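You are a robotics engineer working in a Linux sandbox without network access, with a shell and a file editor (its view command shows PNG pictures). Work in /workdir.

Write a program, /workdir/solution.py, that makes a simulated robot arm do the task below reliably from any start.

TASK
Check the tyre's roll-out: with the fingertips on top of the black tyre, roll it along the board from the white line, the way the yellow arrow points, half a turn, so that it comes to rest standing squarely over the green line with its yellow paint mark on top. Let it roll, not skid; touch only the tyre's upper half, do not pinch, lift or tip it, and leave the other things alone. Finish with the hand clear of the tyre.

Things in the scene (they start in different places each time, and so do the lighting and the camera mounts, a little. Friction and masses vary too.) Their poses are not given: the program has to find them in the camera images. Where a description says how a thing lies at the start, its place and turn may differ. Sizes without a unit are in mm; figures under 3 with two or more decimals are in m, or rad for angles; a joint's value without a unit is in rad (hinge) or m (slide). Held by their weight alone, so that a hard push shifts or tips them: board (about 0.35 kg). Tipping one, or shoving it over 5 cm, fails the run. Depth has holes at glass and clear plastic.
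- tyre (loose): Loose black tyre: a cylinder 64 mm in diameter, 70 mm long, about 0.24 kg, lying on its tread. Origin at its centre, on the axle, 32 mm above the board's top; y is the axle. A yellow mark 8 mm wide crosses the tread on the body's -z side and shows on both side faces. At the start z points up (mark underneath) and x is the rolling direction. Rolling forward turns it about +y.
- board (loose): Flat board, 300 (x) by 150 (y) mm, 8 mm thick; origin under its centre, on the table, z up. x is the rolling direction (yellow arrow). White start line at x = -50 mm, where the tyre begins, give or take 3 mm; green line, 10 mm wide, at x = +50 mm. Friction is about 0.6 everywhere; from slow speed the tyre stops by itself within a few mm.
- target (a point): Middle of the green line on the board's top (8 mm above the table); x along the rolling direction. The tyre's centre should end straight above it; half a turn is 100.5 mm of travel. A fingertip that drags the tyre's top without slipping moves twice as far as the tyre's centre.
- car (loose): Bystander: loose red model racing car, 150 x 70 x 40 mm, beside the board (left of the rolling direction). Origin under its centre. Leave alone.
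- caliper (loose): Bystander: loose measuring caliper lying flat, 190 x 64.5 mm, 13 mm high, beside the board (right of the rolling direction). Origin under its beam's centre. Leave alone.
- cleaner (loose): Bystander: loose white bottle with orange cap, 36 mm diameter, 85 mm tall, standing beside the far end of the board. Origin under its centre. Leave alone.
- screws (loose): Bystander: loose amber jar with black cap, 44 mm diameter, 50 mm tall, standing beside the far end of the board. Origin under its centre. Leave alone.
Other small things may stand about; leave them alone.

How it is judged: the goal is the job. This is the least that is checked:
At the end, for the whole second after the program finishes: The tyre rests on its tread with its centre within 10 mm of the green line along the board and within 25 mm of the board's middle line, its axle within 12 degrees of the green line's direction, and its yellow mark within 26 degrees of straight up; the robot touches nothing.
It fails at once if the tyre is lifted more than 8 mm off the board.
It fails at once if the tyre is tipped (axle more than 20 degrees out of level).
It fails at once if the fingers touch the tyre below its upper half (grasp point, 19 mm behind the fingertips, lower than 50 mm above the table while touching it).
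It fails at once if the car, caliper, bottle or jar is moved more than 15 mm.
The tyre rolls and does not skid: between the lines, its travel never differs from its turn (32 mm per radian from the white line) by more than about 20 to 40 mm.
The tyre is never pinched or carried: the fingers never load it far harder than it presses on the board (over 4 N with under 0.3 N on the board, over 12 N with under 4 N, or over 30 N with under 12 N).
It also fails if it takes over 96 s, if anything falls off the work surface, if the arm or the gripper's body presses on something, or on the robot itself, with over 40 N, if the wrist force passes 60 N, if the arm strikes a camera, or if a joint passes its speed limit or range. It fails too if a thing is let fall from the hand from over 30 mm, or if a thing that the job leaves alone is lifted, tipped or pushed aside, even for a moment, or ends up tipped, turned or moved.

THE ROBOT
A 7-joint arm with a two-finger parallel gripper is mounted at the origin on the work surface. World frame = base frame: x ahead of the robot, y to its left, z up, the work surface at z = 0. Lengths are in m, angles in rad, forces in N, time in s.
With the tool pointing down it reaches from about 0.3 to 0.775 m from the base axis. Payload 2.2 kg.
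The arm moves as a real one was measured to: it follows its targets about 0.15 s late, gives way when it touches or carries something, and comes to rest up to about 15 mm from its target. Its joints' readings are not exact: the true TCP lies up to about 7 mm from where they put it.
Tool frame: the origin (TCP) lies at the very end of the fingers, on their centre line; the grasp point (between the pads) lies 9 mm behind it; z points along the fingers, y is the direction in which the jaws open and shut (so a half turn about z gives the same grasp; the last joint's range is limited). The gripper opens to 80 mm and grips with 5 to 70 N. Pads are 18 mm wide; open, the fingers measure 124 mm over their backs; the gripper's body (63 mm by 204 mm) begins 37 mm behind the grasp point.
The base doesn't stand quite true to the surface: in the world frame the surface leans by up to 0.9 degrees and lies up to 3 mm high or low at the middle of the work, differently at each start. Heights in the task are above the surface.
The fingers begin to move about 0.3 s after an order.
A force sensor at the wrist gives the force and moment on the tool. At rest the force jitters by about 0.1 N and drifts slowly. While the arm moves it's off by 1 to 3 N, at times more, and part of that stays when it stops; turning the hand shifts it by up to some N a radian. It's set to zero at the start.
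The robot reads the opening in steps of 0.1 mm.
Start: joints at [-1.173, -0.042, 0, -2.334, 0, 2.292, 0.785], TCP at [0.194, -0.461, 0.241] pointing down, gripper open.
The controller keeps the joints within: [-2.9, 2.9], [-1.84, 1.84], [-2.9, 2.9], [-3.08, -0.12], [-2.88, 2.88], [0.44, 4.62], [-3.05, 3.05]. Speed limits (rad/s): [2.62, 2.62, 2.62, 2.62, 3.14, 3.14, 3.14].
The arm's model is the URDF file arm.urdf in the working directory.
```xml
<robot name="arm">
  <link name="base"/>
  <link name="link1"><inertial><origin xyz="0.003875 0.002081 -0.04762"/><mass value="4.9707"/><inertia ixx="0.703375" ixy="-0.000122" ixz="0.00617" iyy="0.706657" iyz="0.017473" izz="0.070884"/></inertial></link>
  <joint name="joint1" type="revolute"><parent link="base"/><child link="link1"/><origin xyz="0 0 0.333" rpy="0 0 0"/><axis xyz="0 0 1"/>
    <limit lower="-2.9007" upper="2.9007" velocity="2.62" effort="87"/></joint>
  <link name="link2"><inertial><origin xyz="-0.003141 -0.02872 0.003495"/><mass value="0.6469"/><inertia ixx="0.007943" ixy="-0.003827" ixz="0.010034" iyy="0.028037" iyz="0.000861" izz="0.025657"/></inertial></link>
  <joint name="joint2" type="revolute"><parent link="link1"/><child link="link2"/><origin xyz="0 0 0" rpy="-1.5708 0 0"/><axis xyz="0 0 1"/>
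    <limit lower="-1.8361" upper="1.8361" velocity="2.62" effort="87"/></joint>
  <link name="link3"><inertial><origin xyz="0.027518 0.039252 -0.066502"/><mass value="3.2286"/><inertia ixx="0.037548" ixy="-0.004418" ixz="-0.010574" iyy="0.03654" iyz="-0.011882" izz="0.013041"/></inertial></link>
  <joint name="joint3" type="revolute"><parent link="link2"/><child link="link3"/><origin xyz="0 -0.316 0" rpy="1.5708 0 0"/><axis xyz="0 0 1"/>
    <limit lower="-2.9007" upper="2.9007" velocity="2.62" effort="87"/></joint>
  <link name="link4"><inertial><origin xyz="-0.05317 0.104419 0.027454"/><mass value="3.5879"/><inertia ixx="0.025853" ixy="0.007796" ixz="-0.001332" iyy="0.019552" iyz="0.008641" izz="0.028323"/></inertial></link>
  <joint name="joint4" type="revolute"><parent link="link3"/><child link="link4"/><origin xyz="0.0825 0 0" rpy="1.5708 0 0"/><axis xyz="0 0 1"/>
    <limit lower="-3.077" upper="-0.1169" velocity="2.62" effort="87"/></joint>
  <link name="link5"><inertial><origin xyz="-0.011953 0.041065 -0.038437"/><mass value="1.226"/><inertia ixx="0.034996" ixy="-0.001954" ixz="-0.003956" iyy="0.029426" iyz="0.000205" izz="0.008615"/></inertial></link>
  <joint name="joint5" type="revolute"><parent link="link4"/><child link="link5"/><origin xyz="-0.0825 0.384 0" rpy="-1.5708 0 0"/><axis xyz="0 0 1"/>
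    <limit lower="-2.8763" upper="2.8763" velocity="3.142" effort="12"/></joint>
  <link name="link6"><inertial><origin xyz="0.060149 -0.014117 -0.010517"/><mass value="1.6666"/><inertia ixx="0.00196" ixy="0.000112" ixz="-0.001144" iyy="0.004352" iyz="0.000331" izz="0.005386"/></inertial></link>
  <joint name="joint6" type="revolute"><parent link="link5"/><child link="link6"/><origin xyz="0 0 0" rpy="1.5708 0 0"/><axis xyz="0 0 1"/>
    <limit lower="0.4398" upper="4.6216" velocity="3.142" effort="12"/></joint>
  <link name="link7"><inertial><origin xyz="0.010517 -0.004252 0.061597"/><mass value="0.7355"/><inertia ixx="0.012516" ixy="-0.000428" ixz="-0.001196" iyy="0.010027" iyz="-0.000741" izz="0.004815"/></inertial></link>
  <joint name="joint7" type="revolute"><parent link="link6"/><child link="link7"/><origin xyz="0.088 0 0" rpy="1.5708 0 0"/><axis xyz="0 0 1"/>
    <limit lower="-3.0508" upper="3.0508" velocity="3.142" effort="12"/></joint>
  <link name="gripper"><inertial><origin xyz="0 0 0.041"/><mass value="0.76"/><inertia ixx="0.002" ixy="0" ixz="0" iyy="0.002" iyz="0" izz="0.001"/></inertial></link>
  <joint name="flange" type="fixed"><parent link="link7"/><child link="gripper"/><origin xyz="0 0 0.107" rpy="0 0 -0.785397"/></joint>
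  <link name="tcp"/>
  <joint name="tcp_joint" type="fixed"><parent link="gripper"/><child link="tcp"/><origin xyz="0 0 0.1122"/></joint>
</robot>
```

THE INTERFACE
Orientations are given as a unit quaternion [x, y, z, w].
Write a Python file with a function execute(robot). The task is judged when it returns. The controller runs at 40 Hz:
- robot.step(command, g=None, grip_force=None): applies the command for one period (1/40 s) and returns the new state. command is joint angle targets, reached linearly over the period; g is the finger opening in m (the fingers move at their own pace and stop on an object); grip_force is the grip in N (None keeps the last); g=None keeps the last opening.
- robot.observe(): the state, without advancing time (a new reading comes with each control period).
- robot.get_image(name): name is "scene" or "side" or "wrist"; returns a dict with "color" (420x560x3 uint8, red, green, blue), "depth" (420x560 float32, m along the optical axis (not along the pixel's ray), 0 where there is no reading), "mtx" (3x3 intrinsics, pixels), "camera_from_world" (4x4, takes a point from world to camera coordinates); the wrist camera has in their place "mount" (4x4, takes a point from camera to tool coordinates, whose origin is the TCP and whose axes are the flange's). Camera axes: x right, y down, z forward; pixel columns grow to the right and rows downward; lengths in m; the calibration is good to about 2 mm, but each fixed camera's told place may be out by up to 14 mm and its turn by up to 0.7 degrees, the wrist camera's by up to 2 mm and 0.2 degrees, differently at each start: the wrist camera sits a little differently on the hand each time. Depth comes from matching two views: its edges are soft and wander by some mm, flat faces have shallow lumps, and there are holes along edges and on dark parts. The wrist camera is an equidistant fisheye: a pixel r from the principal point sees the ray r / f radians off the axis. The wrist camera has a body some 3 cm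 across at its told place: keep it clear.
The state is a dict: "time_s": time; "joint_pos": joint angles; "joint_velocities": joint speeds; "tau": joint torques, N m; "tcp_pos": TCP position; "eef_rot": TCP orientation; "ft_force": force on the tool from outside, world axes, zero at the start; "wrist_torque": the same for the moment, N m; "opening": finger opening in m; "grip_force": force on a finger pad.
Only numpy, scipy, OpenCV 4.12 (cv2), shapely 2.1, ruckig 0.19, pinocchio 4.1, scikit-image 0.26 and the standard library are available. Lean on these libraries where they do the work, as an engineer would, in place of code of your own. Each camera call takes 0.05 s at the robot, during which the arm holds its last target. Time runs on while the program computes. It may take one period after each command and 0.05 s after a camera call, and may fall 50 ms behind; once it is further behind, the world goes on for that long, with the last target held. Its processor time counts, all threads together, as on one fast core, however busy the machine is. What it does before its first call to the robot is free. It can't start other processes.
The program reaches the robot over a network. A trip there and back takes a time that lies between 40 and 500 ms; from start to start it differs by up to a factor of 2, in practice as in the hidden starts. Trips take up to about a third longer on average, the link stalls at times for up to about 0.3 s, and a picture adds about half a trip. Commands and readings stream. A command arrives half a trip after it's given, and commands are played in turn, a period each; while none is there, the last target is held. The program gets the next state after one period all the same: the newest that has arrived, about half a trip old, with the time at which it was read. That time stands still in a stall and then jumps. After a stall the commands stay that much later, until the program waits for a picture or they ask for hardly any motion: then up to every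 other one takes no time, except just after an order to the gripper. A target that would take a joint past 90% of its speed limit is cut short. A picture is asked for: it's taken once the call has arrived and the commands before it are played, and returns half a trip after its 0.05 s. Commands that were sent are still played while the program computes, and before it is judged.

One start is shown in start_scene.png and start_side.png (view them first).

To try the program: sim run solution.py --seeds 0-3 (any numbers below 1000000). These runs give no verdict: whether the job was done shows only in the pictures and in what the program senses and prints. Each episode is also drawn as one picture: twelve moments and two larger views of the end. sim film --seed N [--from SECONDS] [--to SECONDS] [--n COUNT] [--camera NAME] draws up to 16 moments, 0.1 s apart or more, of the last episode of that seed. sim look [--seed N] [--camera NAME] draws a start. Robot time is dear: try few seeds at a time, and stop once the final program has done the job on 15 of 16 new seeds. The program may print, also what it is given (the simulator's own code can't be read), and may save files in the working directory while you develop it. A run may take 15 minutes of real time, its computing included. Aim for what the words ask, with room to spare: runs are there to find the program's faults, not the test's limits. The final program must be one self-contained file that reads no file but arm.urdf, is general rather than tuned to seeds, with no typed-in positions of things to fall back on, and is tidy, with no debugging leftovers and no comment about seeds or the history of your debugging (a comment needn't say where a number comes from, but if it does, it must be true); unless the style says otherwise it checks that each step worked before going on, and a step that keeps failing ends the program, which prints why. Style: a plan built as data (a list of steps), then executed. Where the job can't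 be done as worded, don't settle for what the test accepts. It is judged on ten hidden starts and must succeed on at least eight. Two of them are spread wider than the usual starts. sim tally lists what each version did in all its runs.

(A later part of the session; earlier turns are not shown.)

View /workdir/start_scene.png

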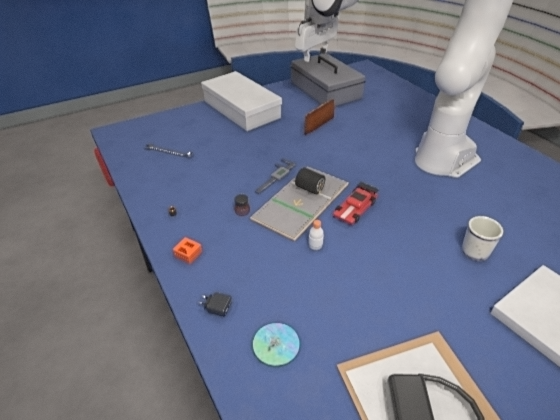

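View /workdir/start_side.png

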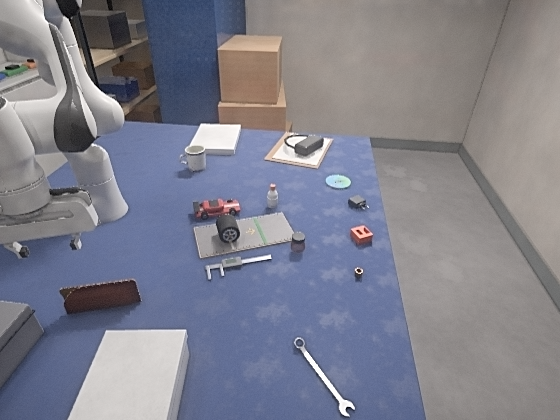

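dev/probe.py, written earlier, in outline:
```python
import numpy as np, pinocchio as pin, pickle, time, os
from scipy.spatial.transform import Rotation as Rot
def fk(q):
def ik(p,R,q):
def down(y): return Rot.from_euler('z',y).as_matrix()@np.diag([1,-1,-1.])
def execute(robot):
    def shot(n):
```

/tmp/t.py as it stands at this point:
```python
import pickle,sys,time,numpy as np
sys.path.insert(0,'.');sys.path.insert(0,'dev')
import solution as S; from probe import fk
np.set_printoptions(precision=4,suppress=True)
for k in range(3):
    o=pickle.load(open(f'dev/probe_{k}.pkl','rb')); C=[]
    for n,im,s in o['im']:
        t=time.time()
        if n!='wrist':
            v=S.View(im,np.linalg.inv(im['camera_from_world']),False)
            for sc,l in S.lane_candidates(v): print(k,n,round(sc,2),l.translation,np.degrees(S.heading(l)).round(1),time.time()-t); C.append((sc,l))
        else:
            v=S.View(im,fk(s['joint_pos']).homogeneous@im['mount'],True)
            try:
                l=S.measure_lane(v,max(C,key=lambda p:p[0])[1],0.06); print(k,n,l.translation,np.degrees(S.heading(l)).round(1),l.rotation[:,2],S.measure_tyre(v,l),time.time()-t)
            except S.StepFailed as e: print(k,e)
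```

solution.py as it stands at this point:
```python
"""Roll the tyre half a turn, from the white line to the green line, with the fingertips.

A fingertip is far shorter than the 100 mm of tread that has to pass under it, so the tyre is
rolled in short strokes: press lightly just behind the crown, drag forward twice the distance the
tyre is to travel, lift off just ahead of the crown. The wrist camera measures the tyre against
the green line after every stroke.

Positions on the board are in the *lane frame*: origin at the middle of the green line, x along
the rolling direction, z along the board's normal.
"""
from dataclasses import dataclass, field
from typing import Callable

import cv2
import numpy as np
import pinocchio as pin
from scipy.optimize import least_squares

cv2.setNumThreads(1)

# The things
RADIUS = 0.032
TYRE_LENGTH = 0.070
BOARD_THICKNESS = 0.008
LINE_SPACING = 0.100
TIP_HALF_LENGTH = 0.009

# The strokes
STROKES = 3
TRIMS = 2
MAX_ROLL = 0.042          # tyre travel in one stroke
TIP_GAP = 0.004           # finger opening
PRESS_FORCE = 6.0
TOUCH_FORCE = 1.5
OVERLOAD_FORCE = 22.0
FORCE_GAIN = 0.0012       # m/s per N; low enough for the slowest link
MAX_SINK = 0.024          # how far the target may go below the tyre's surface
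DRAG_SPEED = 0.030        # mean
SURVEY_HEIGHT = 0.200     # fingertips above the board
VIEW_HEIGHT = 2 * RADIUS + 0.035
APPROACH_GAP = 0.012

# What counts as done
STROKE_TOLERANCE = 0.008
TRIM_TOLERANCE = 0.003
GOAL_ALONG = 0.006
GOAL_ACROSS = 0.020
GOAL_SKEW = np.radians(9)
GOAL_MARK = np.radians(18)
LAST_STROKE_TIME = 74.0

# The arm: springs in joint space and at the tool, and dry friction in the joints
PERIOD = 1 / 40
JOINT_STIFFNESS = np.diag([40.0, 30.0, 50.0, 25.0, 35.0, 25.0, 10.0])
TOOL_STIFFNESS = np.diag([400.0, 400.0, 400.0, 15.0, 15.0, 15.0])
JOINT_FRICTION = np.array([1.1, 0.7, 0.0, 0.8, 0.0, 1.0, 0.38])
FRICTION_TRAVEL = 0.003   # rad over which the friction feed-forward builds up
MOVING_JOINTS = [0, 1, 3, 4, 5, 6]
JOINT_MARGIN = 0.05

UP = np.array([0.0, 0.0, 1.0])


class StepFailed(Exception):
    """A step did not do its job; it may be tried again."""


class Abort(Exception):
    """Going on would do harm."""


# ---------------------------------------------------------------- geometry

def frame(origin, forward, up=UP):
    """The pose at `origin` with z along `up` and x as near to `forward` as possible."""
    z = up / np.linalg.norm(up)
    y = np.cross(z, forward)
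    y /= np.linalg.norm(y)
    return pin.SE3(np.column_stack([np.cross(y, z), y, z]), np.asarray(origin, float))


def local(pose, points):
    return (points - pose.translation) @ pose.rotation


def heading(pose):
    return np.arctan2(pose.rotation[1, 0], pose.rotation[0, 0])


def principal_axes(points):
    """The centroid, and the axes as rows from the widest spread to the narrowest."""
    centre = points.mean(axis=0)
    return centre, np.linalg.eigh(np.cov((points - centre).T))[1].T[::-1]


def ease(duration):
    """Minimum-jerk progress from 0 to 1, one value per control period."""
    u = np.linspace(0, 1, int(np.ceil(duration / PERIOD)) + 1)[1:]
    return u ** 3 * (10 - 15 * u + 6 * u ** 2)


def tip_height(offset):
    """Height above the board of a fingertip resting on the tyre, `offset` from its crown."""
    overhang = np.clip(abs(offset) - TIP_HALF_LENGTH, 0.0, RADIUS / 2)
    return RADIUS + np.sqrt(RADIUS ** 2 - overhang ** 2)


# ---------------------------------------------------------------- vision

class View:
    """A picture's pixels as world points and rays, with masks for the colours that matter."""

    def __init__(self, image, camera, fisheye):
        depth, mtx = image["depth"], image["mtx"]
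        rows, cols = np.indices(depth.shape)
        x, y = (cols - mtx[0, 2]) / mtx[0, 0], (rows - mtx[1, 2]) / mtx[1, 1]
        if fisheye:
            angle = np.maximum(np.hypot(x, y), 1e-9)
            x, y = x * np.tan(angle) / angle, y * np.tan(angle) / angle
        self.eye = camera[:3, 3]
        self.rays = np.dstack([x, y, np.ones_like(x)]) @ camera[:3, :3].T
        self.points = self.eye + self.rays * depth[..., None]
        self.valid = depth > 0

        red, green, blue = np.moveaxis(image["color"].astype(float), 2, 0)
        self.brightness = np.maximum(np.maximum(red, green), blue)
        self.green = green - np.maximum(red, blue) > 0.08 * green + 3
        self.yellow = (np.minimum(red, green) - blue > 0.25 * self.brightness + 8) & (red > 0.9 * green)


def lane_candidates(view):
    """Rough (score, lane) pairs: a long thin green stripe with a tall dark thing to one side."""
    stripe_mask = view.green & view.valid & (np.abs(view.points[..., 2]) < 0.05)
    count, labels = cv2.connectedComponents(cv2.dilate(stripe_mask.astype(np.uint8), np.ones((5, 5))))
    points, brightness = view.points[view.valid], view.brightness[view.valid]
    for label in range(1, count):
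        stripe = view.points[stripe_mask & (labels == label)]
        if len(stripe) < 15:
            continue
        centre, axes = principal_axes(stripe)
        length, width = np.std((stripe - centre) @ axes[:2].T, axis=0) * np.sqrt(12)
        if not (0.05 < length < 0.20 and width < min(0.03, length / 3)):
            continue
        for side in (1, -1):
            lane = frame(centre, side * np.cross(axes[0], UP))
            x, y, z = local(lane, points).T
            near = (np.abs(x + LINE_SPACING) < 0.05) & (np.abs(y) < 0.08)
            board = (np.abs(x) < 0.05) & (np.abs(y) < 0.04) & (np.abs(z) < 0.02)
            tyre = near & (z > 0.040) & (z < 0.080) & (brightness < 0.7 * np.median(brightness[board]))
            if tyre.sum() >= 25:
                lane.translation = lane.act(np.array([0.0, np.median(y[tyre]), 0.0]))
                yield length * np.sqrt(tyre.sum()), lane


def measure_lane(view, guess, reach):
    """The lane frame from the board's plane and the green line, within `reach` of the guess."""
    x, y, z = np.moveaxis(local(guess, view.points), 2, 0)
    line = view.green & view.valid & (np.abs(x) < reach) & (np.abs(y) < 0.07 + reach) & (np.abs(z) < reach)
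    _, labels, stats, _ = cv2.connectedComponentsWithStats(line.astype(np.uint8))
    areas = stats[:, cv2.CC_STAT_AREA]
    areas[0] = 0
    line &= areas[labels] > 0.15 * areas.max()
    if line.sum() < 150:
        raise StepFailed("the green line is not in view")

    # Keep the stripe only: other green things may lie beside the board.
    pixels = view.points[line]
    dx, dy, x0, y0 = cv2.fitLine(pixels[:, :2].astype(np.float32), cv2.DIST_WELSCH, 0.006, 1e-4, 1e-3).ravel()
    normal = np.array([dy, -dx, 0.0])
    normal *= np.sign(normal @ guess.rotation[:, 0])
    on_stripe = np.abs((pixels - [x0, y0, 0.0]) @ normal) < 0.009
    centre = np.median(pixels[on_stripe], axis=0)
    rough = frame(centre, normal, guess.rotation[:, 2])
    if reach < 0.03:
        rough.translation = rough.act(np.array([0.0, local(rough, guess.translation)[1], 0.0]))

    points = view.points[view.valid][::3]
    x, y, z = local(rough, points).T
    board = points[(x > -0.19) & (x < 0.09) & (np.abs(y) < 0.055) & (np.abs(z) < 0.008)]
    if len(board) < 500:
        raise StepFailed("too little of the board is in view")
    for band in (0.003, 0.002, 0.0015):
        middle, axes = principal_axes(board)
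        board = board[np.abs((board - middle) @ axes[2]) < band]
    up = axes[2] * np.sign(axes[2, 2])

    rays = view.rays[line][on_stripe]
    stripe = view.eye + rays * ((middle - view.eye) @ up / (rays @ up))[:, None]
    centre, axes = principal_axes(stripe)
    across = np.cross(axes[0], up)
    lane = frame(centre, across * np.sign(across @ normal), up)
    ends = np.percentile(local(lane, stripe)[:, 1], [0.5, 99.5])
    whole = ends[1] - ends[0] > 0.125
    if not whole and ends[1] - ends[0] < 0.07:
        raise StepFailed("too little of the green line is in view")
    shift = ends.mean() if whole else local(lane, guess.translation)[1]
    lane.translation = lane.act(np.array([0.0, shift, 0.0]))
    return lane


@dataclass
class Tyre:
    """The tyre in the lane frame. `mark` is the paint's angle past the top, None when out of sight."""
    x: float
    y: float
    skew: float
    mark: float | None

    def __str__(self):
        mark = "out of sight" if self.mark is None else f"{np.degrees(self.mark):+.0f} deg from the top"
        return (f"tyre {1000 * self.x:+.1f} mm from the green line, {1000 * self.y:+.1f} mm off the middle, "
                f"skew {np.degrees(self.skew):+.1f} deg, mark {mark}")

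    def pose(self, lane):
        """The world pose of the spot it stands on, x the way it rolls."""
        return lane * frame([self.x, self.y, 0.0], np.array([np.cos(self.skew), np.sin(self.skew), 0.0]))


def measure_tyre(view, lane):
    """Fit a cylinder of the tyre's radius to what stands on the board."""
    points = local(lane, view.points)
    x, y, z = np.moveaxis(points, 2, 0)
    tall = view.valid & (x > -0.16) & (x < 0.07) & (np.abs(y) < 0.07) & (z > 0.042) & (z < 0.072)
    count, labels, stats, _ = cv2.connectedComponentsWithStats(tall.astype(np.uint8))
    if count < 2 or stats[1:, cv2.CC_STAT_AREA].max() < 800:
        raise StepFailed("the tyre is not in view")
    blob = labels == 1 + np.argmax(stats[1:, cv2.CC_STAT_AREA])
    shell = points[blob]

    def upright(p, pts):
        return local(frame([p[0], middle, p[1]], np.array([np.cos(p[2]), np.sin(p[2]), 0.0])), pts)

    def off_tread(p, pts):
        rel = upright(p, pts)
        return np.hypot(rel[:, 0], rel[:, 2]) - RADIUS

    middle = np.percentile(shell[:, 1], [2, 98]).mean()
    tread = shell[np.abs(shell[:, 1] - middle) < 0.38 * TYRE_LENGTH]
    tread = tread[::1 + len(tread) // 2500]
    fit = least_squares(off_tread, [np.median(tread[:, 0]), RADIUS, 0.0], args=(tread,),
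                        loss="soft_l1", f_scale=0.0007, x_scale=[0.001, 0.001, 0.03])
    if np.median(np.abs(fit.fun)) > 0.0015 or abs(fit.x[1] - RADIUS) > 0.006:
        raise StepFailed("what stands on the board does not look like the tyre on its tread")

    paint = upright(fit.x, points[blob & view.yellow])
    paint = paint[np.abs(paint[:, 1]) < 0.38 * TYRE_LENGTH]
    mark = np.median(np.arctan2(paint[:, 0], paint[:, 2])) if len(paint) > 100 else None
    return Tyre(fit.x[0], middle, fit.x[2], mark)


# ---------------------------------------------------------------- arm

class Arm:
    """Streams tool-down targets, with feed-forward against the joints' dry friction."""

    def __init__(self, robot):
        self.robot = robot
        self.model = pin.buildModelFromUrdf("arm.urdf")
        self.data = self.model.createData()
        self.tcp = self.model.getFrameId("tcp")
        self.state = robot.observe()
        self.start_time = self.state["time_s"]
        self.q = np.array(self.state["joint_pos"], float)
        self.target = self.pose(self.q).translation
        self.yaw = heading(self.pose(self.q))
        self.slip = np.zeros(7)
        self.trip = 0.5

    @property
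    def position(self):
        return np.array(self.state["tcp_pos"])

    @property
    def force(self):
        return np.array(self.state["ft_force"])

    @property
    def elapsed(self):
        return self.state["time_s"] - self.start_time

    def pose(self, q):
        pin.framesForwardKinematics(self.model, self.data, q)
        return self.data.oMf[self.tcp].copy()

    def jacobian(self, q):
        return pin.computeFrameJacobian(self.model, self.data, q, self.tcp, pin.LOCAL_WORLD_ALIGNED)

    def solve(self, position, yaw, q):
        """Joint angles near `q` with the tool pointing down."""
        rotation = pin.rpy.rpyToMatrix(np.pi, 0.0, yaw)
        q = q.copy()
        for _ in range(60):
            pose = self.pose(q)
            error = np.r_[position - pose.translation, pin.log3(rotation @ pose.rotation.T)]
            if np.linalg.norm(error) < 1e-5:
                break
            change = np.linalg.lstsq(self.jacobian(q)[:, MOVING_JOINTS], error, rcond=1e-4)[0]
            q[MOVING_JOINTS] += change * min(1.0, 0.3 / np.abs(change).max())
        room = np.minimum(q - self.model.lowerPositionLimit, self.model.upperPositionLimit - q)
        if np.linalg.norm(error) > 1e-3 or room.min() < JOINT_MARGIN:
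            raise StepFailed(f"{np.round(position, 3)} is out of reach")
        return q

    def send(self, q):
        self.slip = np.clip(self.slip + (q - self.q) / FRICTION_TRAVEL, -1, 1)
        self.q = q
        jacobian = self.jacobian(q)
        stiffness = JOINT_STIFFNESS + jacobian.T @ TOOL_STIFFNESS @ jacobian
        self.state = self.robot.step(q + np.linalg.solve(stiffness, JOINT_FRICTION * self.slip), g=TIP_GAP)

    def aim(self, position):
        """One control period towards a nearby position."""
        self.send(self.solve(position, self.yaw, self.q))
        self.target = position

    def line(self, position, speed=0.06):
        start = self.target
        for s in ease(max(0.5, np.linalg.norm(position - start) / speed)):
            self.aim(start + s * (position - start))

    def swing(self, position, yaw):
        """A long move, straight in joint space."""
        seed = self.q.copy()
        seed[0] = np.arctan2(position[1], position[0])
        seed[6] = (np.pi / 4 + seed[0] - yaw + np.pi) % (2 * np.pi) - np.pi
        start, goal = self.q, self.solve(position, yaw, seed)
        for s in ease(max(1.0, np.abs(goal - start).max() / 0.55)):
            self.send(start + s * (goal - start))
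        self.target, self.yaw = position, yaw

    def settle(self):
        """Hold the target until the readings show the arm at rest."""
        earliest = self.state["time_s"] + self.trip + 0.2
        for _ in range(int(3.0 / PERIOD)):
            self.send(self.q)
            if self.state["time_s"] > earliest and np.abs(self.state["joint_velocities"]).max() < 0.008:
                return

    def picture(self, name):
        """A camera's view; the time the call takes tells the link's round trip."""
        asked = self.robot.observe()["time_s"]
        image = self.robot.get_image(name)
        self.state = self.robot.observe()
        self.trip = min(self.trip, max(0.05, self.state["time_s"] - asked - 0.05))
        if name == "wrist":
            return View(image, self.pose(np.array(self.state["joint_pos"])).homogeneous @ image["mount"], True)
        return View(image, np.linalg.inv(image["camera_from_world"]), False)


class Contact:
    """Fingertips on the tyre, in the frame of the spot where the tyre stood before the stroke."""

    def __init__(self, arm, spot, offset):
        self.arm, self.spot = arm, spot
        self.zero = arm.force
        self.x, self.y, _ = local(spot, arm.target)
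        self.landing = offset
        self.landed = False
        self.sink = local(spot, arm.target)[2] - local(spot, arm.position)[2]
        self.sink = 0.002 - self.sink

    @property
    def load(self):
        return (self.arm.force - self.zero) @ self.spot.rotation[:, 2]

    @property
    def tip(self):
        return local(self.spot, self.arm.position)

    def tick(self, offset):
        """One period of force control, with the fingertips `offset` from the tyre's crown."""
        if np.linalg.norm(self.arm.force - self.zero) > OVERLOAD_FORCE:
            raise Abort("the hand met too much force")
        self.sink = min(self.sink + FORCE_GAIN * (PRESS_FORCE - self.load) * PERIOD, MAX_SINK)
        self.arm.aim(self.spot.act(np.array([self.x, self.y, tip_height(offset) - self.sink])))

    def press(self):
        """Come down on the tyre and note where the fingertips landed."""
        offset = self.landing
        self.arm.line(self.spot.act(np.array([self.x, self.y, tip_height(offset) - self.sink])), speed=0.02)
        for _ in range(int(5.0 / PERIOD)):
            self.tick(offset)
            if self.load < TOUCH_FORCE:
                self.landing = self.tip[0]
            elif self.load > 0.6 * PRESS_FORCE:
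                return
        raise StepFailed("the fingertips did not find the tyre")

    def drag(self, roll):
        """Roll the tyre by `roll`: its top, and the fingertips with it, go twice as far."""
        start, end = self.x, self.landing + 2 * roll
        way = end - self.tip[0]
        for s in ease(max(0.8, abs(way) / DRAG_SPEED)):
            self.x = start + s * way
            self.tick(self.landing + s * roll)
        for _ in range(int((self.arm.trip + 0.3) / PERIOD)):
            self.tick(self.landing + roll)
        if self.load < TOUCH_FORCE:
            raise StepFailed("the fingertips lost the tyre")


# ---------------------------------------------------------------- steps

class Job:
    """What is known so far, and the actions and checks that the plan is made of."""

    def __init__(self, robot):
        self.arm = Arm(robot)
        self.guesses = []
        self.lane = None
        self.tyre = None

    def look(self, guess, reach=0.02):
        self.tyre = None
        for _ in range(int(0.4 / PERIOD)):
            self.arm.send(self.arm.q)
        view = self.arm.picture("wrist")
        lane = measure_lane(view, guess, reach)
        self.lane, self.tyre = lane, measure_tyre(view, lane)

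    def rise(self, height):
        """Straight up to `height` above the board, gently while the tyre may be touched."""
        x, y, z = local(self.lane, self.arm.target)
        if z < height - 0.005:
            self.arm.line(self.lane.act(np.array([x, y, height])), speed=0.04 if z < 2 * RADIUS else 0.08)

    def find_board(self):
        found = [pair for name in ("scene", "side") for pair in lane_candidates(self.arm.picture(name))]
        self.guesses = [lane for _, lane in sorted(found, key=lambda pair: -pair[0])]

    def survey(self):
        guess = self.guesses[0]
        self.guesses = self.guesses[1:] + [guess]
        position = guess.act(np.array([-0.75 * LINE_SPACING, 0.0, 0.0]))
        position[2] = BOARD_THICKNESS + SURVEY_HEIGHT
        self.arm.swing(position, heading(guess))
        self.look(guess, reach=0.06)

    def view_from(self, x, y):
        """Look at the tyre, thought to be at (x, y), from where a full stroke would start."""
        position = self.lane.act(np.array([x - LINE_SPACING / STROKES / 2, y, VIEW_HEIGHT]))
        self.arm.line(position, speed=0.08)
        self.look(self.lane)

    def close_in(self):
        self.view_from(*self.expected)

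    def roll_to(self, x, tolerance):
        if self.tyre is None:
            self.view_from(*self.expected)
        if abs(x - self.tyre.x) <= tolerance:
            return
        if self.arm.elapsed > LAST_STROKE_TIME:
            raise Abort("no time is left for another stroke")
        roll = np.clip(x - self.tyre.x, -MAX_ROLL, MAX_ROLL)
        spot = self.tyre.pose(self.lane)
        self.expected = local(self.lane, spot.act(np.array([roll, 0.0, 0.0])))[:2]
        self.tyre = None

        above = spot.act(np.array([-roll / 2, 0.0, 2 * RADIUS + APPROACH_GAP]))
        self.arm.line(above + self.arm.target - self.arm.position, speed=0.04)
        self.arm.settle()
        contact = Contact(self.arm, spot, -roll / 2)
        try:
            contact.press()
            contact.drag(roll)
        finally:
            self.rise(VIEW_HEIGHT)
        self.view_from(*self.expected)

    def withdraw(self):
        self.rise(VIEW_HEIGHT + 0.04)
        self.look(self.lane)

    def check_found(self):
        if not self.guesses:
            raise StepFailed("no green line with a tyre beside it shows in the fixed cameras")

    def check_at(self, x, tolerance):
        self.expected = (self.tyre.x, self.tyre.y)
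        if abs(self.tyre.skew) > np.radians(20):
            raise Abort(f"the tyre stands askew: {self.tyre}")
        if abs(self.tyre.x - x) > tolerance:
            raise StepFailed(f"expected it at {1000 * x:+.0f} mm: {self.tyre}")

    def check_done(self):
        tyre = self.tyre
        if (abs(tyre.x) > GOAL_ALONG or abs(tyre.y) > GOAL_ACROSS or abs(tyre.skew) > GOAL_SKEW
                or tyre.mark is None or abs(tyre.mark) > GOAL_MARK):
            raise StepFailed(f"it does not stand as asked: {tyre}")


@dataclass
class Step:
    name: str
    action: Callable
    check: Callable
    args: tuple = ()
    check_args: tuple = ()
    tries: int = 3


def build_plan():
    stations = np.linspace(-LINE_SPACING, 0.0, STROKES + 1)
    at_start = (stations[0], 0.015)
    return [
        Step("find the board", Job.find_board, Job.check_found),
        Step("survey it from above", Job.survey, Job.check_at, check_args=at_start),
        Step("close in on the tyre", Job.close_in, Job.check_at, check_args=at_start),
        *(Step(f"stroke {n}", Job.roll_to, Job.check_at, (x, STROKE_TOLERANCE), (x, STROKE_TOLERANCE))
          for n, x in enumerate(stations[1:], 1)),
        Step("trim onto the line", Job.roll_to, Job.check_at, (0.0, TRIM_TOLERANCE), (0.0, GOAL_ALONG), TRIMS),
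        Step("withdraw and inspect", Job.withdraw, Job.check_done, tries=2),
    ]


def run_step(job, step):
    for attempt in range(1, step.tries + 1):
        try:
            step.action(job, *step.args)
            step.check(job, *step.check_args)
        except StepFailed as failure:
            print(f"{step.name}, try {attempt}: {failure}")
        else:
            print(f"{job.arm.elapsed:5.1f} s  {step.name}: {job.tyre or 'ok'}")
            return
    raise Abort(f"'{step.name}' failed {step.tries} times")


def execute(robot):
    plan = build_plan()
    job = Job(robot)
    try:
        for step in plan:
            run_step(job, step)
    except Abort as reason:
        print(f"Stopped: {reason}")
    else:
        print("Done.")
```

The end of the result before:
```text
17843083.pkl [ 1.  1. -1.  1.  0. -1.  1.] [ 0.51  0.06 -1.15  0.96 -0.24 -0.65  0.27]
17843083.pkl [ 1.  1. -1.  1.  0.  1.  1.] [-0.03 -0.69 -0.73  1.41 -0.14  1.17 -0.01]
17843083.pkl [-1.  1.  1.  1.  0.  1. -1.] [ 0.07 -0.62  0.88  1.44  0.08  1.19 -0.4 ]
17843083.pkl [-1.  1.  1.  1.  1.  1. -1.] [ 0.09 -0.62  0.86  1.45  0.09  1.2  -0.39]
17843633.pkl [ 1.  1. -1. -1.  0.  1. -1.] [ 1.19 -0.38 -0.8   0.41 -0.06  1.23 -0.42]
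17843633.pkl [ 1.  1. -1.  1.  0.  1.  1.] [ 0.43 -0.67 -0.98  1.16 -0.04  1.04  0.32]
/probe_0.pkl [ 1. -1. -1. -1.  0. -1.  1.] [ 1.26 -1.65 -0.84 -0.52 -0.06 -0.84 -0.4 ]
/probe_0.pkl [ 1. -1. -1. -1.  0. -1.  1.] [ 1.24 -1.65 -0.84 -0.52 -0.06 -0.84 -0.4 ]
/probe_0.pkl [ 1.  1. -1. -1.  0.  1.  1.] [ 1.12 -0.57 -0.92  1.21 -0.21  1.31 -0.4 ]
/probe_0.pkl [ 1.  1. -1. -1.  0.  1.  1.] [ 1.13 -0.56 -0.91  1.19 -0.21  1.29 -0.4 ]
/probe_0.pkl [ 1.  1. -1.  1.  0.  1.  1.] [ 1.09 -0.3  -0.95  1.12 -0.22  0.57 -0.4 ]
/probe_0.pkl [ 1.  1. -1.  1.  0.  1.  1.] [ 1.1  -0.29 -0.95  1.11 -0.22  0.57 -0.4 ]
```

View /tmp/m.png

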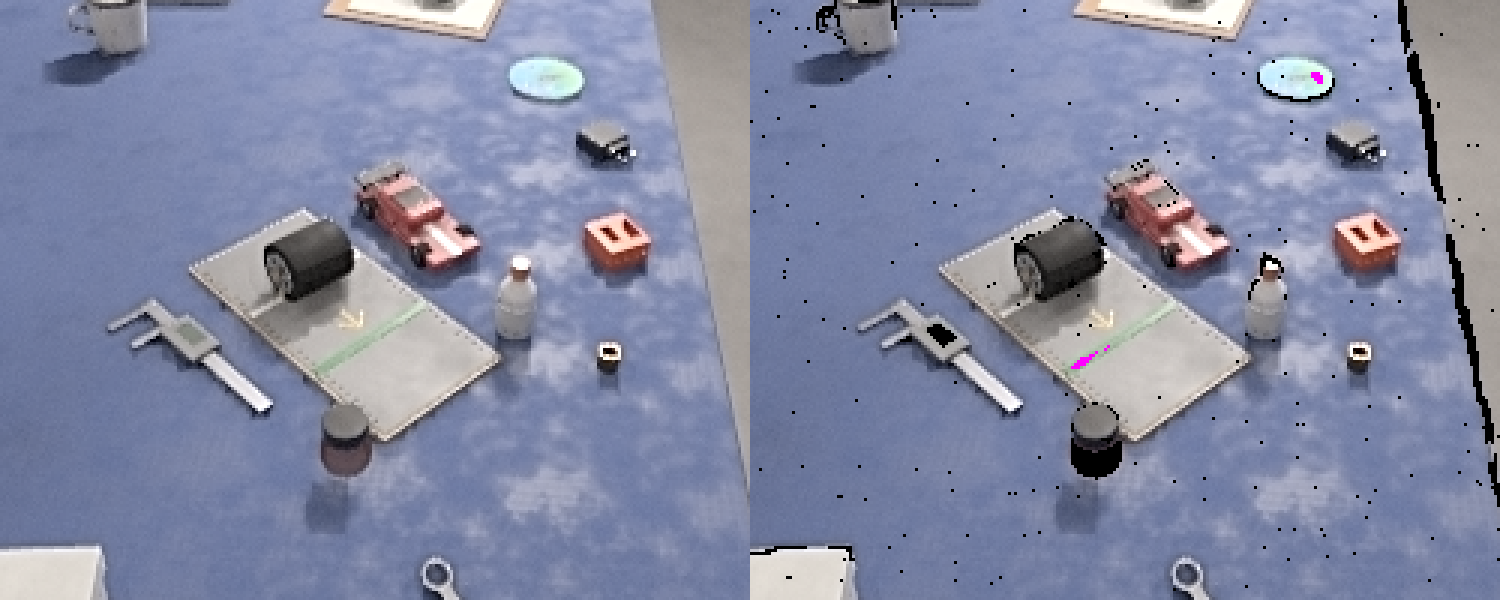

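```bash
cd /workdir; cat > solution.py <<'EOF'
"""Roll the tyre half a turn, from the white line to the green line, with the fingertips.

A fingertip is far shorter than the 100 mm of tread that has to pass under it, so the tyre is
rolled in short strokes: press lightly just behind the crown, drag forward twice the distance the
tyre is to travel, lift off just ahead of the crown. The wrist camera measures the tyre against
the green line after every stroke.

Positions on the board are in the *lane frame*: origin at the middle of the green line, x along
the rolling direction, z along the board's normal. Units are m, rad, N and s.
"""
from collections import deque
from dataclasses import dataclass, field
from typing import Callable, Optional

import cv2
import numpy as np
import pinocchio as pin
from scipy.optimize import least_squares

cv2.setNumThreads(1)

# The things
RADIUS = 0.032
TYRE_LENGTH = 0.070
BOARD_THICKNESS = 0.008
LINE_SPACING = 0.100
TIP_HALF_LENGTH = 0.009

# Heights of the fingertips above the board
SURVEY_HEIGHT = 0.210
CLEAR_HEIGHT = 2 * RADIUS + 0.080
VIEW_HEIGHT = 2 * RADIUS + 0.040
APPROACH_HEIGHT = 2 * RADIUS + 0.014
SLID_OFF_HEIGHT = 2 * RADIUS - 0.016

# The strokes
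STROKES = 3
MAX_ROLL = 0.040          # tyre travel in one stroke
DRAG_SPEED = 0.030        # mean speed of the fingertips
TIP_GAP = 0.004           # finger opening
PRESS_FORCE = 6.0
TOUCH_FORCE = 1.5
OVERLOAD_FORCE = 20.0
FORCE_GAIN = 0.0012       # m/s per N, low because the force is read late
MAX_SINK = 0.022          # how far the target may go below the tyre's surface
LAST_STROKE_TIME = 74.0   # a stroke begun later might not end in time

# What counts as done
START_TOLERANCE = 0.020
STROKE_TOLERANCE = 0.008
TRIM_TOLERANCE = 0.003
GOAL_ALONG = 0.006
GOAL_ACROSS = 0.022
GOAL_SKEW = np.radians(10)
GOAL_MARK = np.radians(18)

# The arm acts as springs in the joints and at the tool, with dry friction and a standing load
PERIOD = 1 / 40
JOINT_STIFFNESS = np.diag([40.0, 30.0, 50.0, 25.0, 35.0, 25.0, 10.0])
TOOL_STIFFNESS = np.diag([400.0, 400.0, 400.0, 15.0, 15.0, 15.0])
JOINT_FRICTION = np.array([0.9, 0.5, 0.0, 0.8, 0.0, 1.0, 0.35])
JOINT_BIAS = np.array([0.0, -1.1, 0.0, 0.4, 0.0, 0.2, 0.0])
FRICTION_TRAVEL = 0.003   # joint travel over which the friction feed-forward builds up
MOVING_JOINTS = [0, 1, 3, 4, 5, 6]
JOINT_MARGIN = 0.05

UP = np.array([0.0, 0.0, 1.0])


class StepFailed(Exception):
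    """A step did not do its job; it may be tried again."""


class Abort(Exception):
    """There is no safe way to go on."""


# ---------------------------------------------------------------- geometry

def frame(origin, forward, up=UP):
    """The pose at `origin` with z along `up` and x as near to `forward` as possible."""
    z = up / np.linalg.norm(up)
    y = np.cross(z, forward)
    y /= np.linalg.norm(y)
    return pin.SE3(np.column_stack([np.cross(y, z), y, z]), np.asarray(origin, float))


def turned(x, y, z, yaw):
    return pin.SE3(pin.rpy.rpyToMatrix(0.0, 0.0, yaw), np.array([x, y, z]))


def world(pose, x, y, z):
    return pose.act(np.array([x, y, z]))


def local(pose, points):
    return (points - pose.translation) @ pose.rotation


def heading(pose):
    return np.arctan2(pose.rotation[1, 0], pose.rotation[0, 0])


def principal_axes(points):
    """The centroid, and the axes as rows from the widest spread to the narrowest."""
    centre = points.mean(axis=0)
    return centre, np.linalg.eigh(np.cov((points - centre).T))[1].T[::-1]


def ease(duration):
    """Minimum-jerk progress from 0 to 1, one value per control period."""
    u = np.linspace(0, 1, int(np.ceil(duration / PERIOD)) + 1)[1:]
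    return u ** 3 * (10 - 15 * u + 6 * u ** 2)


def tip_height(offset):
    """Height above the board of a fingertip resting on the tyre, `offset` from its crown."""
    overhang = np.clip(abs(offset) - TIP_HALF_LENGTH, 0.0, RADIUS / 2)
    return RADIUS + np.sqrt(RADIUS ** 2 - overhang ** 2)


# ---------------------------------------------------------------- vision

class View:
    """A picture's pixels as world rays and points, with the colour measures that matter."""

    def __init__(self, image, world_from_camera, fisheye):
        depth, mtx = image["depth"], image["mtx"]
        rows, cols = np.indices(depth.shape)
        x, y = (cols - mtx[0, 2]) / mtx[0, 0], (rows - mtx[1, 2]) / mtx[1, 1]
        if fisheye:
            angle = np.maximum(np.hypot(x, y), 1e-9)
            x, y = x * np.tan(angle) / angle, y * np.tan(angle) / angle
        self.eye = world_from_camera[:3, 3]
        self.rays = np.dstack([x, y, np.ones_like(x)]) @ world_from_camera[:3, :3].T
        self.points = self.eye + self.rays * depth[..., None]
        self.valid = depth > 0

        red, green, blue = np.moveaxis(image["color"].astype(float), 2, 0)
        self.brightness = np.maximum(np.maximum(red, green), blue)
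        self.greenness = green - np.maximum(red, blue)
        self.yellowness = np.minimum(red, green) - blue


def green_stripes(view):
    """(length, centre, direction) of long thin green patches near the table.

    Glare can wash the line out, so paler and paler greens are tried in turn.
    """
    low = view.valid & (np.abs(view.points[..., 2]) < 0.05)
    for level in (24, 14, 8, 4):
        mask = low & (view.greenness > level)
        _, labels = cv2.connectedComponents(cv2.dilate(mask.astype(np.uint8), np.ones((3, 3))))
        points, labels = view.points[mask], labels[mask]
        for label in np.flatnonzero(np.bincount(labels) >= 15):
            patch = points[labels == label]
            centre, axes = principal_axes(patch)
            length, width = np.std((patch - centre) @ axes[:2].T, axis=0) * np.sqrt(12)
            if 0.06 < length < 0.19 and width < min(0.03, length / 4):
                yield length, centre, axes[0]


def rough_lanes(view):
    """(score, lane) for each green stripe with a tall dark thing where the tyre should start."""
    nearby = view.valid & (view.points[..., 2] < 0.15) & (np.linalg.norm(view.points, axis=2) < 1.1)
    points, brightness = view.points[nearby], view.brightness[nearby]
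    for length, centre, direction in green_stripes(view):
        for side in (1, -1):
            lane = frame(centre, side * np.cross(direction, UP))
            x, y, z = local(lane, points).T
            board = (np.abs(x) < 0.05) & (np.abs(y) < 0.04) & (np.abs(z) < 0.02)
            tall = (np.abs(x + LINE_SPACING) < 0.05) & (np.abs(y) < 0.08) & (z > 0.040) & (z < 0.080)
            if not board.any():
                continue
            tyre = tall & (brightness < 0.75 * np.median(brightness[board]))
            if tyre.sum() >= 25:
                yield length * np.sqrt(tyre.sum()), lane * turned(0.0, np.median(y[tyre]), 0.0, 0.0)


def measure_lane(view, guess):
    """Refine a lane that is known to a few mm, from the board's plane and the green line."""
    x, y, z = np.moveaxis(local(guess, view.points), 2, 0)
    flat = view.valid & (np.abs(z) < 0.012)
    board = view.points[flat & (x > -0.19) & (x < 0.09) & (np.abs(y) < 0.055)][::3]
    for band in (0.005, 0.003, 0.002, 0.0015):
        if len(board) < 500:
            raise StepFailed("too little of the board is in view")
        middle, axes = principal_axes(board)
        board = board[np.abs((board - middle) @ axes[2]) < band]
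    up = axes[2] * np.sign(axes[2, 2])

    strip = flat & (np.abs(x) < 0.016) & (np.abs(y) < 0.088)
    if strip.sum() < 300:
        raise StepFailed("the green line is not in view")
    grey, green = np.percentile(view.greenness[strip], [50, 97])
    rays = view.rays[strip & (view.greenness > max(4.0, grey + 0.4 * (green - grey)))]
    if green - grey < 8 or len(rays) < 100:
        raise StepFailed("the green line is not where it should be")
    line = view.eye + rays * ((middle - view.eye) @ up / (rays @ up))[:, None]

    centre, axes = principal_axes(line)
    forward = guess.rotation[:, 0]
    ends = np.percentile((line - centre) @ guess.rotation[:, 1], [1, 99])
    if ends[1] - ends[0] > 0.125:
        across = np.cross(axes[0], up)
        return frame(centre, across * np.sign(across @ forward), up) * turned(0.0, ends.mean(), 0.0, 0.0)
    # With an end hidden by the tyre, the line's direction and middle stay as they were.
    lane = frame(centre, forward, up)
    return lane * turned(0.0, local(lane, guess.translation)[1], 0.0, 0.0)


@dataclass
class Tyre:
    """The tyre in the lane frame. `mark` is the paint's angle past the top, None when out of sight."""
    x: float
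    y: float
    skew: float
    mark: Optional[float]

    def __str__(self):
        mark = "out of sight" if self.mark is None else f"{np.degrees(self.mark):+.0f} deg from the top"
        return (f"tyre {1000 * self.x:+.1f} mm from the green line, {1000 * self.y:+.1f} mm off the middle, "
                f"skew {np.degrees(self.skew):+.1f} deg, mark {mark}")


def measure_tyre(view, lane):
    """Fit a cylinder of the tyre's radius to what stands on the board."""
    points = local(lane, view.points)
    x, y, z = np.moveaxis(points, 2, 0)
    tall = view.valid & (x > -0.16) & (x < 0.07) & (np.abs(y) < 0.07) & (z > 0.042) & (z < 0.072)
    count, labels, stats, _ = cv2.connectedComponentsWithStats(tall.astype(np.uint8))
    if count < 2 or stats[1:, cv2.CC_STAT_AREA].max() < 800:
        raise StepFailed("the tyre is not in view")
    shell = labels == 1 + np.argmax(stats[1:, cv2.CC_STAT_AREA])
    middle = np.percentile(y[shell], [2, 98]).mean()
    tread = shell & (np.abs(y - middle) < 0.38 * TYRE_LENGTH)
    sample = points[tread][::1 + tread.sum() // 2500]

    def from_axle(axle, tread_points):
        along, height, skew = axle
        return local(turned(along, middle, height, skew), tread_points)[:, [0, 2]].T

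    fit = least_squares(lambda axle: np.hypot(*from_axle(axle, sample)) - RADIUS,
                        [np.median(sample[:, 0]), RADIUS, 0.0],
                        loss="soft_l1", f_scale=0.0007, x_scale=[0.001, 0.001, 0.03])
    along, height, skew = fit.x
    if np.median(np.abs(fit.fun)) > 0.0015 or abs(height - RADIUS) > 0.006:
        raise StepFailed("what stands on the board does not look like the tyre on its tread")

    paint = points[tread & (view.yellowness > np.median(view.yellowness[tread]) + 30)]
    mark = np.median(np.arctan2(*from_axle(fit.x, paint))) if len(paint) > 100 else None
    return Tyre(along, middle, skew, mark)


# ---------------------------------------------------------------- arm

class Arm:
    """Streams tool-down targets, with feed-forward against the joints' friction and load."""

    def __init__(self, robot):
        self.robot = robot
        self.model = pin.buildModelFromUrdf("arm.urdf")
        self.data = self.model.createData()
        self.tcp = self.model.getFrameId("tcp")
        self.state = robot.observe()
        self.start_time = self.state["time_s"]
        self.forces = deque([self.state["ft_force"]], maxlen=8)
        self.q = np.array(self.state["joint_pos"], float)
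        self.target = self.pose(self.q).translation.copy()
        self.yaw = heading(self.pose(self.q))
        self.slip = np.zeros(7)
        self.delay = 0.8  # the link's round trip; shortened once pictures have timed it

    @property
    def position(self):
        return np.array(self.state["tcp_pos"])

    @property
    def force(self):
        return np.mean(self.forces, axis=0)

    @property
    def elapsed(self):
        return self.state["time_s"] - self.start_time

    def pose(self, q):
        pin.framesForwardKinematics(self.model, self.data, q)
        return self.data.oMf[self.tcp].copy()

    def jacobian(self, q):
        return pin.computeFrameJacobian(self.model, self.data, q, self.tcp, pin.LOCAL_WORLD_ALIGNED)

    def solve(self, position, yaw, q):
        """Joint angles near `q` with the tool pointing down."""
        rotation = pin.rpy.rpyToMatrix(np.pi, 0.0, yaw)
        q = q.copy()
        for _ in range(60):
            pose = self.pose(q)
            error = np.r_[position - pose.translation, pin.log3(rotation @ pose.rotation.T)]
            if np.linalg.norm(error) < 1e-5:
                break
            change = np.linalg.lstsq(self.jacobian(q)[:, MOVING_JOINTS], error, rcond=1e-4)[0]
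            q[MOVING_JOINTS] += change / max(1.0, np.abs(change).max() / 0.3)
        room = np.minimum(q - self.model.lowerPositionLimit, self.model.upperPositionLimit - q)
        if np.linalg.norm(error) > 1e-3 or room.min() < JOINT_MARGIN:
            raise StepFailed(f"{np.round(position, 3)} is out of reach")
        return q

    def send(self, q):
        self.slip = np.clip(self.slip + (q - self.q) / FRICTION_TRAVEL, -1, 1)
        self.q = q
        jacobian = self.jacobian(q)
        stiffness = JOINT_STIFFNESS + jacobian.T @ TOOL_STIFFNESS @ jacobian
        lead = np.linalg.solve(stiffness, JOINT_FRICTION * self.slip + JOINT_BIAS)
        self.state = self.robot.step(q + lead, g=TIP_GAP)
        self.forces.append(self.state["ft_force"])

    def aim(self, position):
        """One control period towards a nearby position."""
        self.send(self.solve(position, self.yaw, self.q))
        self.target = position

    def line(self, position, speed):
        start = self.target
        for s in ease(max(0.6, np.linalg.norm(position - start) / speed)):
            self.aim(start + s * (position - start))

    def swing(self, position, yaw):
        """A long move, straight in joint space."""
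        seed = self.q.copy()
        seed[0] = np.arctan2(position[1], position[0])
        seed[6] = (np.pi / 4 + seed[0] - yaw + np.pi) % (2 * np.pi) - np.pi
        start, goal = self.q, self.solve(position, yaw, seed)
        for s in ease(max(1.0, np.abs(goal - start).max() / 0.5)):
            self.send(start + s * (goal - start))
        self.target, self.yaw = position, yaw

    def settle(self, tick=None):
        """Hold the target, or keep calling `tick`, until the readings show the arm at rest."""
        earliest = self.state["time_s"] + self.delay + 0.25
        for _ in range(int((self.delay + 1.5) / PERIOD)):
            if tick:
                tick()
            else:
                self.send(self.q)
            if self.state["time_s"] > earliest and np.abs(self.state["joint_velocities"]).max() < 0.01:
                return

    def picture(self, name):
        asked = self.robot.observe()["time_s"]
        image = self.robot.get_image(name)
        self.state = self.robot.observe()
        self.delay = min(self.delay, max(0.1, self.state["time_s"] - asked - 0.05))
        if name == "wrist":
            tool = self.pose(np.array(self.state["joint_pos"]))
            return View(image, tool.homogeneous @ image["mount"], fisheye=True)
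        return View(image, np.linalg.inv(image["camera_from_world"]), fisheye=False)


class Stroke:
    """One touch of the tyre, in the frame of the spot on the board where it stands beforehand."""

    def __init__(self, arm, spot, roll):
        self.arm, self.spot, self.roll = arm, spot, roll
        self.offset = -roll / 2       # of the fingertips from the tyre's crown
        self.landing = self.offset    # where they came down
        self.x = self.y = 0.0         # the target
        self.sink = 0.0               # the target's depth below the tyre's surface
        self.zero = np.zeros(3)

    @property
    def load(self):
        return (self.arm.force - self.zero) @ self.spot.rotation[:, 2]

    @property
    def tip(self):
        return local(self.spot, self.arm.position)

    def goal(self):
        return world(self.spot, self.x, self.y, tip_height(self.offset) - self.sink)

    def tick(self):
        """One period of position control along the board and force control into it."""
        if np.linalg.norm(self.arm.force - self.zero) > OVERLOAD_FORCE:
            raise Abort("the hand met too much force")
        if self.tip[2] < SLID_OFF_HEIGHT:
            raise StepFailed("the fingertips are not on top of the tyre")
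        self.sink = min(self.sink + FORCE_GAIN * (PRESS_FORCE - self.load) * PERIOD, MAX_SINK)
        self.arm.aim(self.goal())

    def approach(self):
        """Stop just above the landing point, zero the force there, and go on to the surface."""
        above = world(self.spot, self.offset, 0.0, APPROACH_HEIGHT)
        self.arm.line(above, speed=0.04)
        self.arm.settle()
        self.zero = self.arm.force
        self.x, self.y, _ = local(self.spot, above + 0.5 * (above - self.arm.position))
        self.arm.line(self.goal(), speed=0.02)

    def press(self):
        for _ in range(int(5.0 / PERIOD)):
            self.tick()
            if self.load < TOUCH_FORCE:
                self.landing = self.tip[0]
            elif self.load > 0.7 * PRESS_FORCE:
                return
        raise StepFailed("the fingertips did not find the tyre")

    def drag(self):
        """The tyre's top goes twice as far as its centre. The second leg makes up the arm's error."""
        end = self.landing + 2 * self.roll
        for share in (0.75, 1.0):
            x, offset, way = self.x, self.offset, share * (end - self.tip[0])
            for s in ease(max(0.8, abs(way) / DRAG_SPEED)):
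                self.x, self.offset = x + s * way, offset + s * way / 2
                self.tick()
            self.arm.settle(self.tick)
            if self.load < TOUCH_FORCE:
                raise StepFailed("the fingertips lost the tyre")


# ---------------------------------------------------------------- actions and checks

class Job:
    """What is known so far, and the actions and checks that the plan is made of."""

    def __init__(self, robot):
        self.arm = Arm(robot)
        self.guesses = deque()
        self.lane = None
        self.tyre = None        # as last measured; None once it may have moved
        self.expected = None    # its (x, y) in the lane, measured or predicted

    def wrist_view(self):
        self.tyre = None
        self.arm.settle()
        return self.arm.picture("wrist")

    def measure(self, view, guess):
        self.lane = measure_lane(view, guess)
        self.tyre = measure_tyre(view, self.lane)
        self.expected = (self.tyre.x, self.tyre.y)

    def rise(self, height):
        x, y, _ = local(self.lane, self.arm.target)
        self.arm.line(world(self.lane, x, y, height), speed=0.04)

    def find_board(self):
        found = [pair for name in ("scene", "side") for pair in rough_lanes(self.arm.picture(name))]
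        self.guesses = deque(lane for _, lane in sorted(found, key=lambda pair: -pair[0]))

    def survey(self):
        guess = self.guesses[0]
        self.guesses.rotate(-1)
        position = world(guess, -0.75 * LINE_SPACING, 0.0, 0.0)
        position[2] = BOARD_THICKNESS + SURVEY_HEIGHT
        self.arm.swing(position, heading(guess))
        view = self.wrist_view()
        found = list(rough_lanes(view))
        if not found:
            raise StepFailed("the wrist camera sees no green line with a tyre beside it")
        _, lane = max(found, key=lambda pair: pair[0])
        self.measure(view, measure_lane(view, lane))

    def look_closely(self):
        """Measure the tyre from above the place where a full stroke would start."""
        x, y = self.expected
        self.arm.line(world(self.lane, x - LINE_SPACING / STROKES / 2, y, VIEW_HEIGHT), speed=0.06)
        self.measure(self.wrist_view(), self.lane)

    def roll_to(self, x, tolerance):
        """One stroke towards `x`, unless the tyre is already within `tolerance` of it."""
        if self.tyre is None:
            self.look_closely()
        if abs(x - self.tyre.x) <= tolerance:
            return
        if self.arm.elapsed > LAST_STROKE_TIME:
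            raise Abort("no time is left for another stroke")
        roll = np.clip(x - self.tyre.x, -MAX_ROLL, MAX_ROLL)
        stance = turned(self.tyre.x, self.tyre.y, 0.0, self.tyre.skew)
        self.tyre, self.expected = None, world(stance, roll, 0.0, 0.0)[:2]
        stroke = Stroke(self.arm, self.lane * stance, roll)
        try:
            stroke.approach()
            stroke.press()
            stroke.drag()
        finally:
            self.rise(VIEW_HEIGHT)
        self.look_closely()

    def withdraw(self):
        self.rise(CLEAR_HEIGHT)
        self.measure(self.wrist_view(), self.lane)

    def check_found(self):
        if not self.guesses:
            raise StepFailed("the fixed cameras see no green line with a tyre beside it")

    def check_at(self, x, tolerance):
        if abs(self.tyre.skew) > 2 * GOAL_SKEW:
            raise Abort(f"rolling on would take it off its lane: {self.tyre}")
        if abs(self.tyre.x - x) > tolerance:
            raise StepFailed(f"expected it at {1000 * x:+.0f} mm: {self.tyre}")

    def check_done(self):
        tyre = self.tyre
        if (abs(tyre.x) > GOAL_ALONG or abs(tyre.y) > GOAL_ACROSS or abs(tyre.skew) > GOAL_SKEW
                or tyre.mark is None or abs(tyre.mark) > GOAL_MARK):
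            raise StepFailed(f"it does not stand as asked: {tyre}")


# ---------------------------------------------------------------- the plan

@dataclass
class Step:
    name: str
    action: Callable
    check: Callable
    do: dict = field(default_factory=dict)        # the action's arguments
    expect: dict = field(default_factory=dict)    # the check's arguments
    tries: int = 3


def build_plan():
    start, *stations = np.linspace(-LINE_SPACING, 0.0, STROKES + 1)
    at_start = dict(x=start, tolerance=START_TOLERANCE)
    stops = [dict(x=x, tolerance=STROKE_TOLERANCE) for x in stations]
    return [
        Step("find the board", Job.find_board, Job.check_found),
        Step("survey it from above", Job.survey, Job.check_at, expect=at_start),
        Step("close in on the tyre", Job.look_closely, Job.check_at, expect=at_start),
        *(Step(f"stroke {n}", Job.roll_to, Job.check_at, do=stop, expect=stop) for n, stop in enumerate(stops, 1)),
        Step("trim onto the line", Job.roll_to, Job.check_at,
             do=dict(x=0.0, tolerance=TRIM_TOLERANCE), expect=dict(x=0.0, tolerance=GOAL_ALONG)),
        Step("withdraw and inspect", Job.withdraw, Job.check_done, tries=2),
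    ]


def run_step(job, step):
    for attempt in range(1, step.tries + 1):
        try:
            step.action(job, **step.do)
            step.check(job, **step.expect)
        except StepFailed as failure:
            print(f"{step.name}, try {attempt}: {failure}")
        else:
            print(f"{job.arm.elapsed:5.1f} s  {step.name}: {job.tyre or 'ok'}")
            return
    raise Abort(f"'{step.name}' failed {step.tries} times")


def execute(robot):
    plan = build_plan()
    job = Job(robot)
    try:
        for step in plan:
            run_step(job, step)
    except Abort as reason:
        print(f"Stopped: {reason}")
    else:
        print("Done: the tyre stands over the green line with its mark on top.")
EOF
cat > /tmp/t.py <<'EOF'
import pickle,sys,time,glob,numpy as np
sys.path.insert(0,'.');sys.path.insert(0,'dev')
import solution as S; from probe import fk
np.set_printoptions(precision=4,suppress=True)
for f in sys.argv[1:]:
    o=pickle.load(open(f,'rb')); l=None; print(f)
    for n,im,s in o['im']:
        t=time.time()
        if n!='wrist':
            v=S.View(im,np.linalg.inv(im['camera_from_world']),False)
            print(' ',n,[(round(float(sc),2),c.translation.round(3).tolist(),round(np.degrees(S.heading(c)))) for sc,c in S.rough_lanes(v)],round(time.time()-t,2))
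        else:
            v=S.View(im,fk(s['joint_pos']).homogeneous@im['mount'],True)
            try:
                if l is None:
                    C=list(S.rough_lanes(v)); print('  wrist cands',[round(float(c[0]),1) for c in C])
                    if not C: break
                    l=S.measure_lane(v,max(C,key=lambda p:p[0])[1])
                l=S.measure_lane(v,l); print('  ',l.translation,np.degrees(S.heading(l)).round(1),S.measure_tyre(v,l),round(time.time()-t,2))
            except S.StepFailed as e: print(e)
EOF
python3 /tmp/t.py dev/*.pkl
```

```text
dev/probe_0.pkl
  scene [(2.58, [0.543, 0.081, -0.003], 47), (2.72, [0.543, 0.081, -0.003], 47), (2.78, [0.543, 0.081, -0.003], 47), (2.86, [0.543, 0.081, -0.003], 47)] 0.05
  side [(2.02, [0.551, 0.069, -0.0], 46), (2.16, [0.552, 0.068, -0.0], 45), (2.25, [0.551, 0.068, -0.0], 45)] 0.03
  wrist cands [9.5, 9.6, 9.7, 9.7]
   [0.5414 0.0775 0.012 ] 47.7 tyre -101.2 mm from the green line, -2.2 mm off the middle, skew -1.4 deg, mark out of sight 0.07
   [0.5405 0.0795 0.0117] 47.9 tyre -101.3 mm from the green line, -2.6 mm off the middle, skew -0.7 deg, mark out of sight 0.03
   [0.5407 0.0786 0.0115] 47.8 tyre -101.3 mm from the green line, -2.6 mm off the middle, skew -0.6 deg, mark out of sight 0.03
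dev/probe_1.pkl
  scene [(2.17, [0.623, -0.16, -0.01], -43), (2.36, [0.623, -0.16, -0.009], -43), (2.44, [0.623, -0.16, -0.009], -43), (2.48, [0.623, -0.16, -0.009], -43)] 0.04
  side [(0.4, [0.559, -0.255, 0.003], 140), (1.45, [0.624, -0.177, 0.003], -40), (2.4, [0.624, -0.178, 0.003], -41), (2.54, [0.624, -0.178, 0.003], -41)] 0.03
  wrist cands [7.1, 7.2, 7.2, 7.3]
   [ 0.6324 -0.1816  0.0128] -40.0 tyre -99.0 mm from the green line, -1.5 mm off the middle, skew -2.8 deg, mark out of sight 0.07
   [ 0.6309 -0.1804  0.0119] -40.0 tyre -99.2 mm from the green line, +0.4 mm off the middle, skew -2.7 deg, mark out of sight 0.02
   [ 0.623  -0.1908  0.0117] -40.4 tyre -99.5 mm from the green line, +12.4 mm off the middle, skew -2.7 deg, mark out of sight 0.02
dev/probe_2.pkl
  scene [(2.78, [0.717, -0.045, 0.016], -50), (2.93, [0.717, -0.045, 0.016], -50), (3.03, [0.717, -0.045, 0.016], -50)] 0.03
  side [(1.75, [0.706, -0.058, 0.007], -50), (2.04, [0.706, -0.059, 0.007], -51), (2.11, [0.705, -0.059, 0.006], -51)] 0.02
  wrist cands []
dev/rec_17843083.pkl
  scene [(2.78, [0.717, -0.045, 0.016], -50), (2.93, [0.717, -0.045, 0.016], -50), (3.03, [0.717, -0.045, 0.016], -50)] 0.03
  side [(1.86, [0.706, -0.059, 0.007], -51), (2.1, [0.706, -0.058, 0.007], -51), (2.18, [0.705, -0.058, 0.007], -52)] 0.03
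  wrist cands [11.2, 11.2, 11.3, 11.3]
   [ 0.7226 -0.064   0.0177] -48.5 tyre -97.6 mm from the green line, +6.8 mm off the middle, skew +0.9 deg, mark out of sight 0.07
   [ 0.7221 -0.0607  0.0173] -48.4 tyre -97.6 mm from the green line, +6.7 mm off the middle, skew +1.3 deg, mark out of sight 0.03
   [ 0.7214 -0.0619  0.0166] -48.4 tyre -63.5 mm from the green line, +7.6 mm off the middle, skew +1.3 deg, mark out of sight 0.03
   [ 0.7205 -0.0634  0.016 ] -48.3 tyre -32.4 mm from the green line, +8.5 mm off the middle, skew +1.2 deg, mark out of sight 0.03
   [ 0.7189 -0.0645  0.0155] -48.5 tyre +1.3 mm from the green line, +9.4 mm off the middle, skew +1.2 deg, mark -2 deg from the top 0.03
   [ 0.7202 -0.0654  0.0161] -48.5 tyre +1.4 mm from the green line, +9.3 mm off the middle, skew +1.0 deg, mark -2 deg from the top 0.02
dev/rec_17843633.pkl
  scene [(2.58, [0.543, 0.081, -0.003], 47), (2.72, [0.543, 0.081, -0.003], 47), (2.78, [0.543, 0.081, -0.003], 47), (2.86, [0.543, 0.081, -0.003], 47)] 0.04
  side [(2.1, [0.552, 0.068, 0.0], 46), (2.23, [0.552, 0.067, 0.0], 45), (2.32, [0.552, 0.067, 0.0], 45)] 0.03
  wrist cands [10.9, 11.0, 11.0, 11.0]
   [0.5407 0.0778 0.0119] 47.8 tyre -101.0 mm from the green line, -1.2 mm off the middle, skew -0.4 deg, mark out of sight 0.07
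   [0.5384 0.0806 0.0116] 48.0 tyre -101.2 mm from the green line, -1.2 mm off the middle, skew -0.5 deg, mark out of sight 0.03
   [0.5394 0.0799 0.0115] 48.0 tyre -64.1 mm from the green line, -1.3 mm off the middle, skew -0.4 deg, mark out of sight 0.03
   [0.5406 0.0796 0.0116] 48.1 tyre -32.0 mm from the green line, -1.7 mm off the middle, skew -0.6 deg, mark -48 deg from the top 0.02
   [0.541  0.0785 0.0115] 48.1 tyre +2.5 mm from the green line, -2.1 mm off the middle, skew -0.4 deg, mark +6 deg from the top 0.02
   [0.5416 0.0776 0.0117] 48.0 tyre +2.4 mm from the green line, -2.4 mm off the middle, skew -0.5 deg, mark +6 deg from the top 0.02
```

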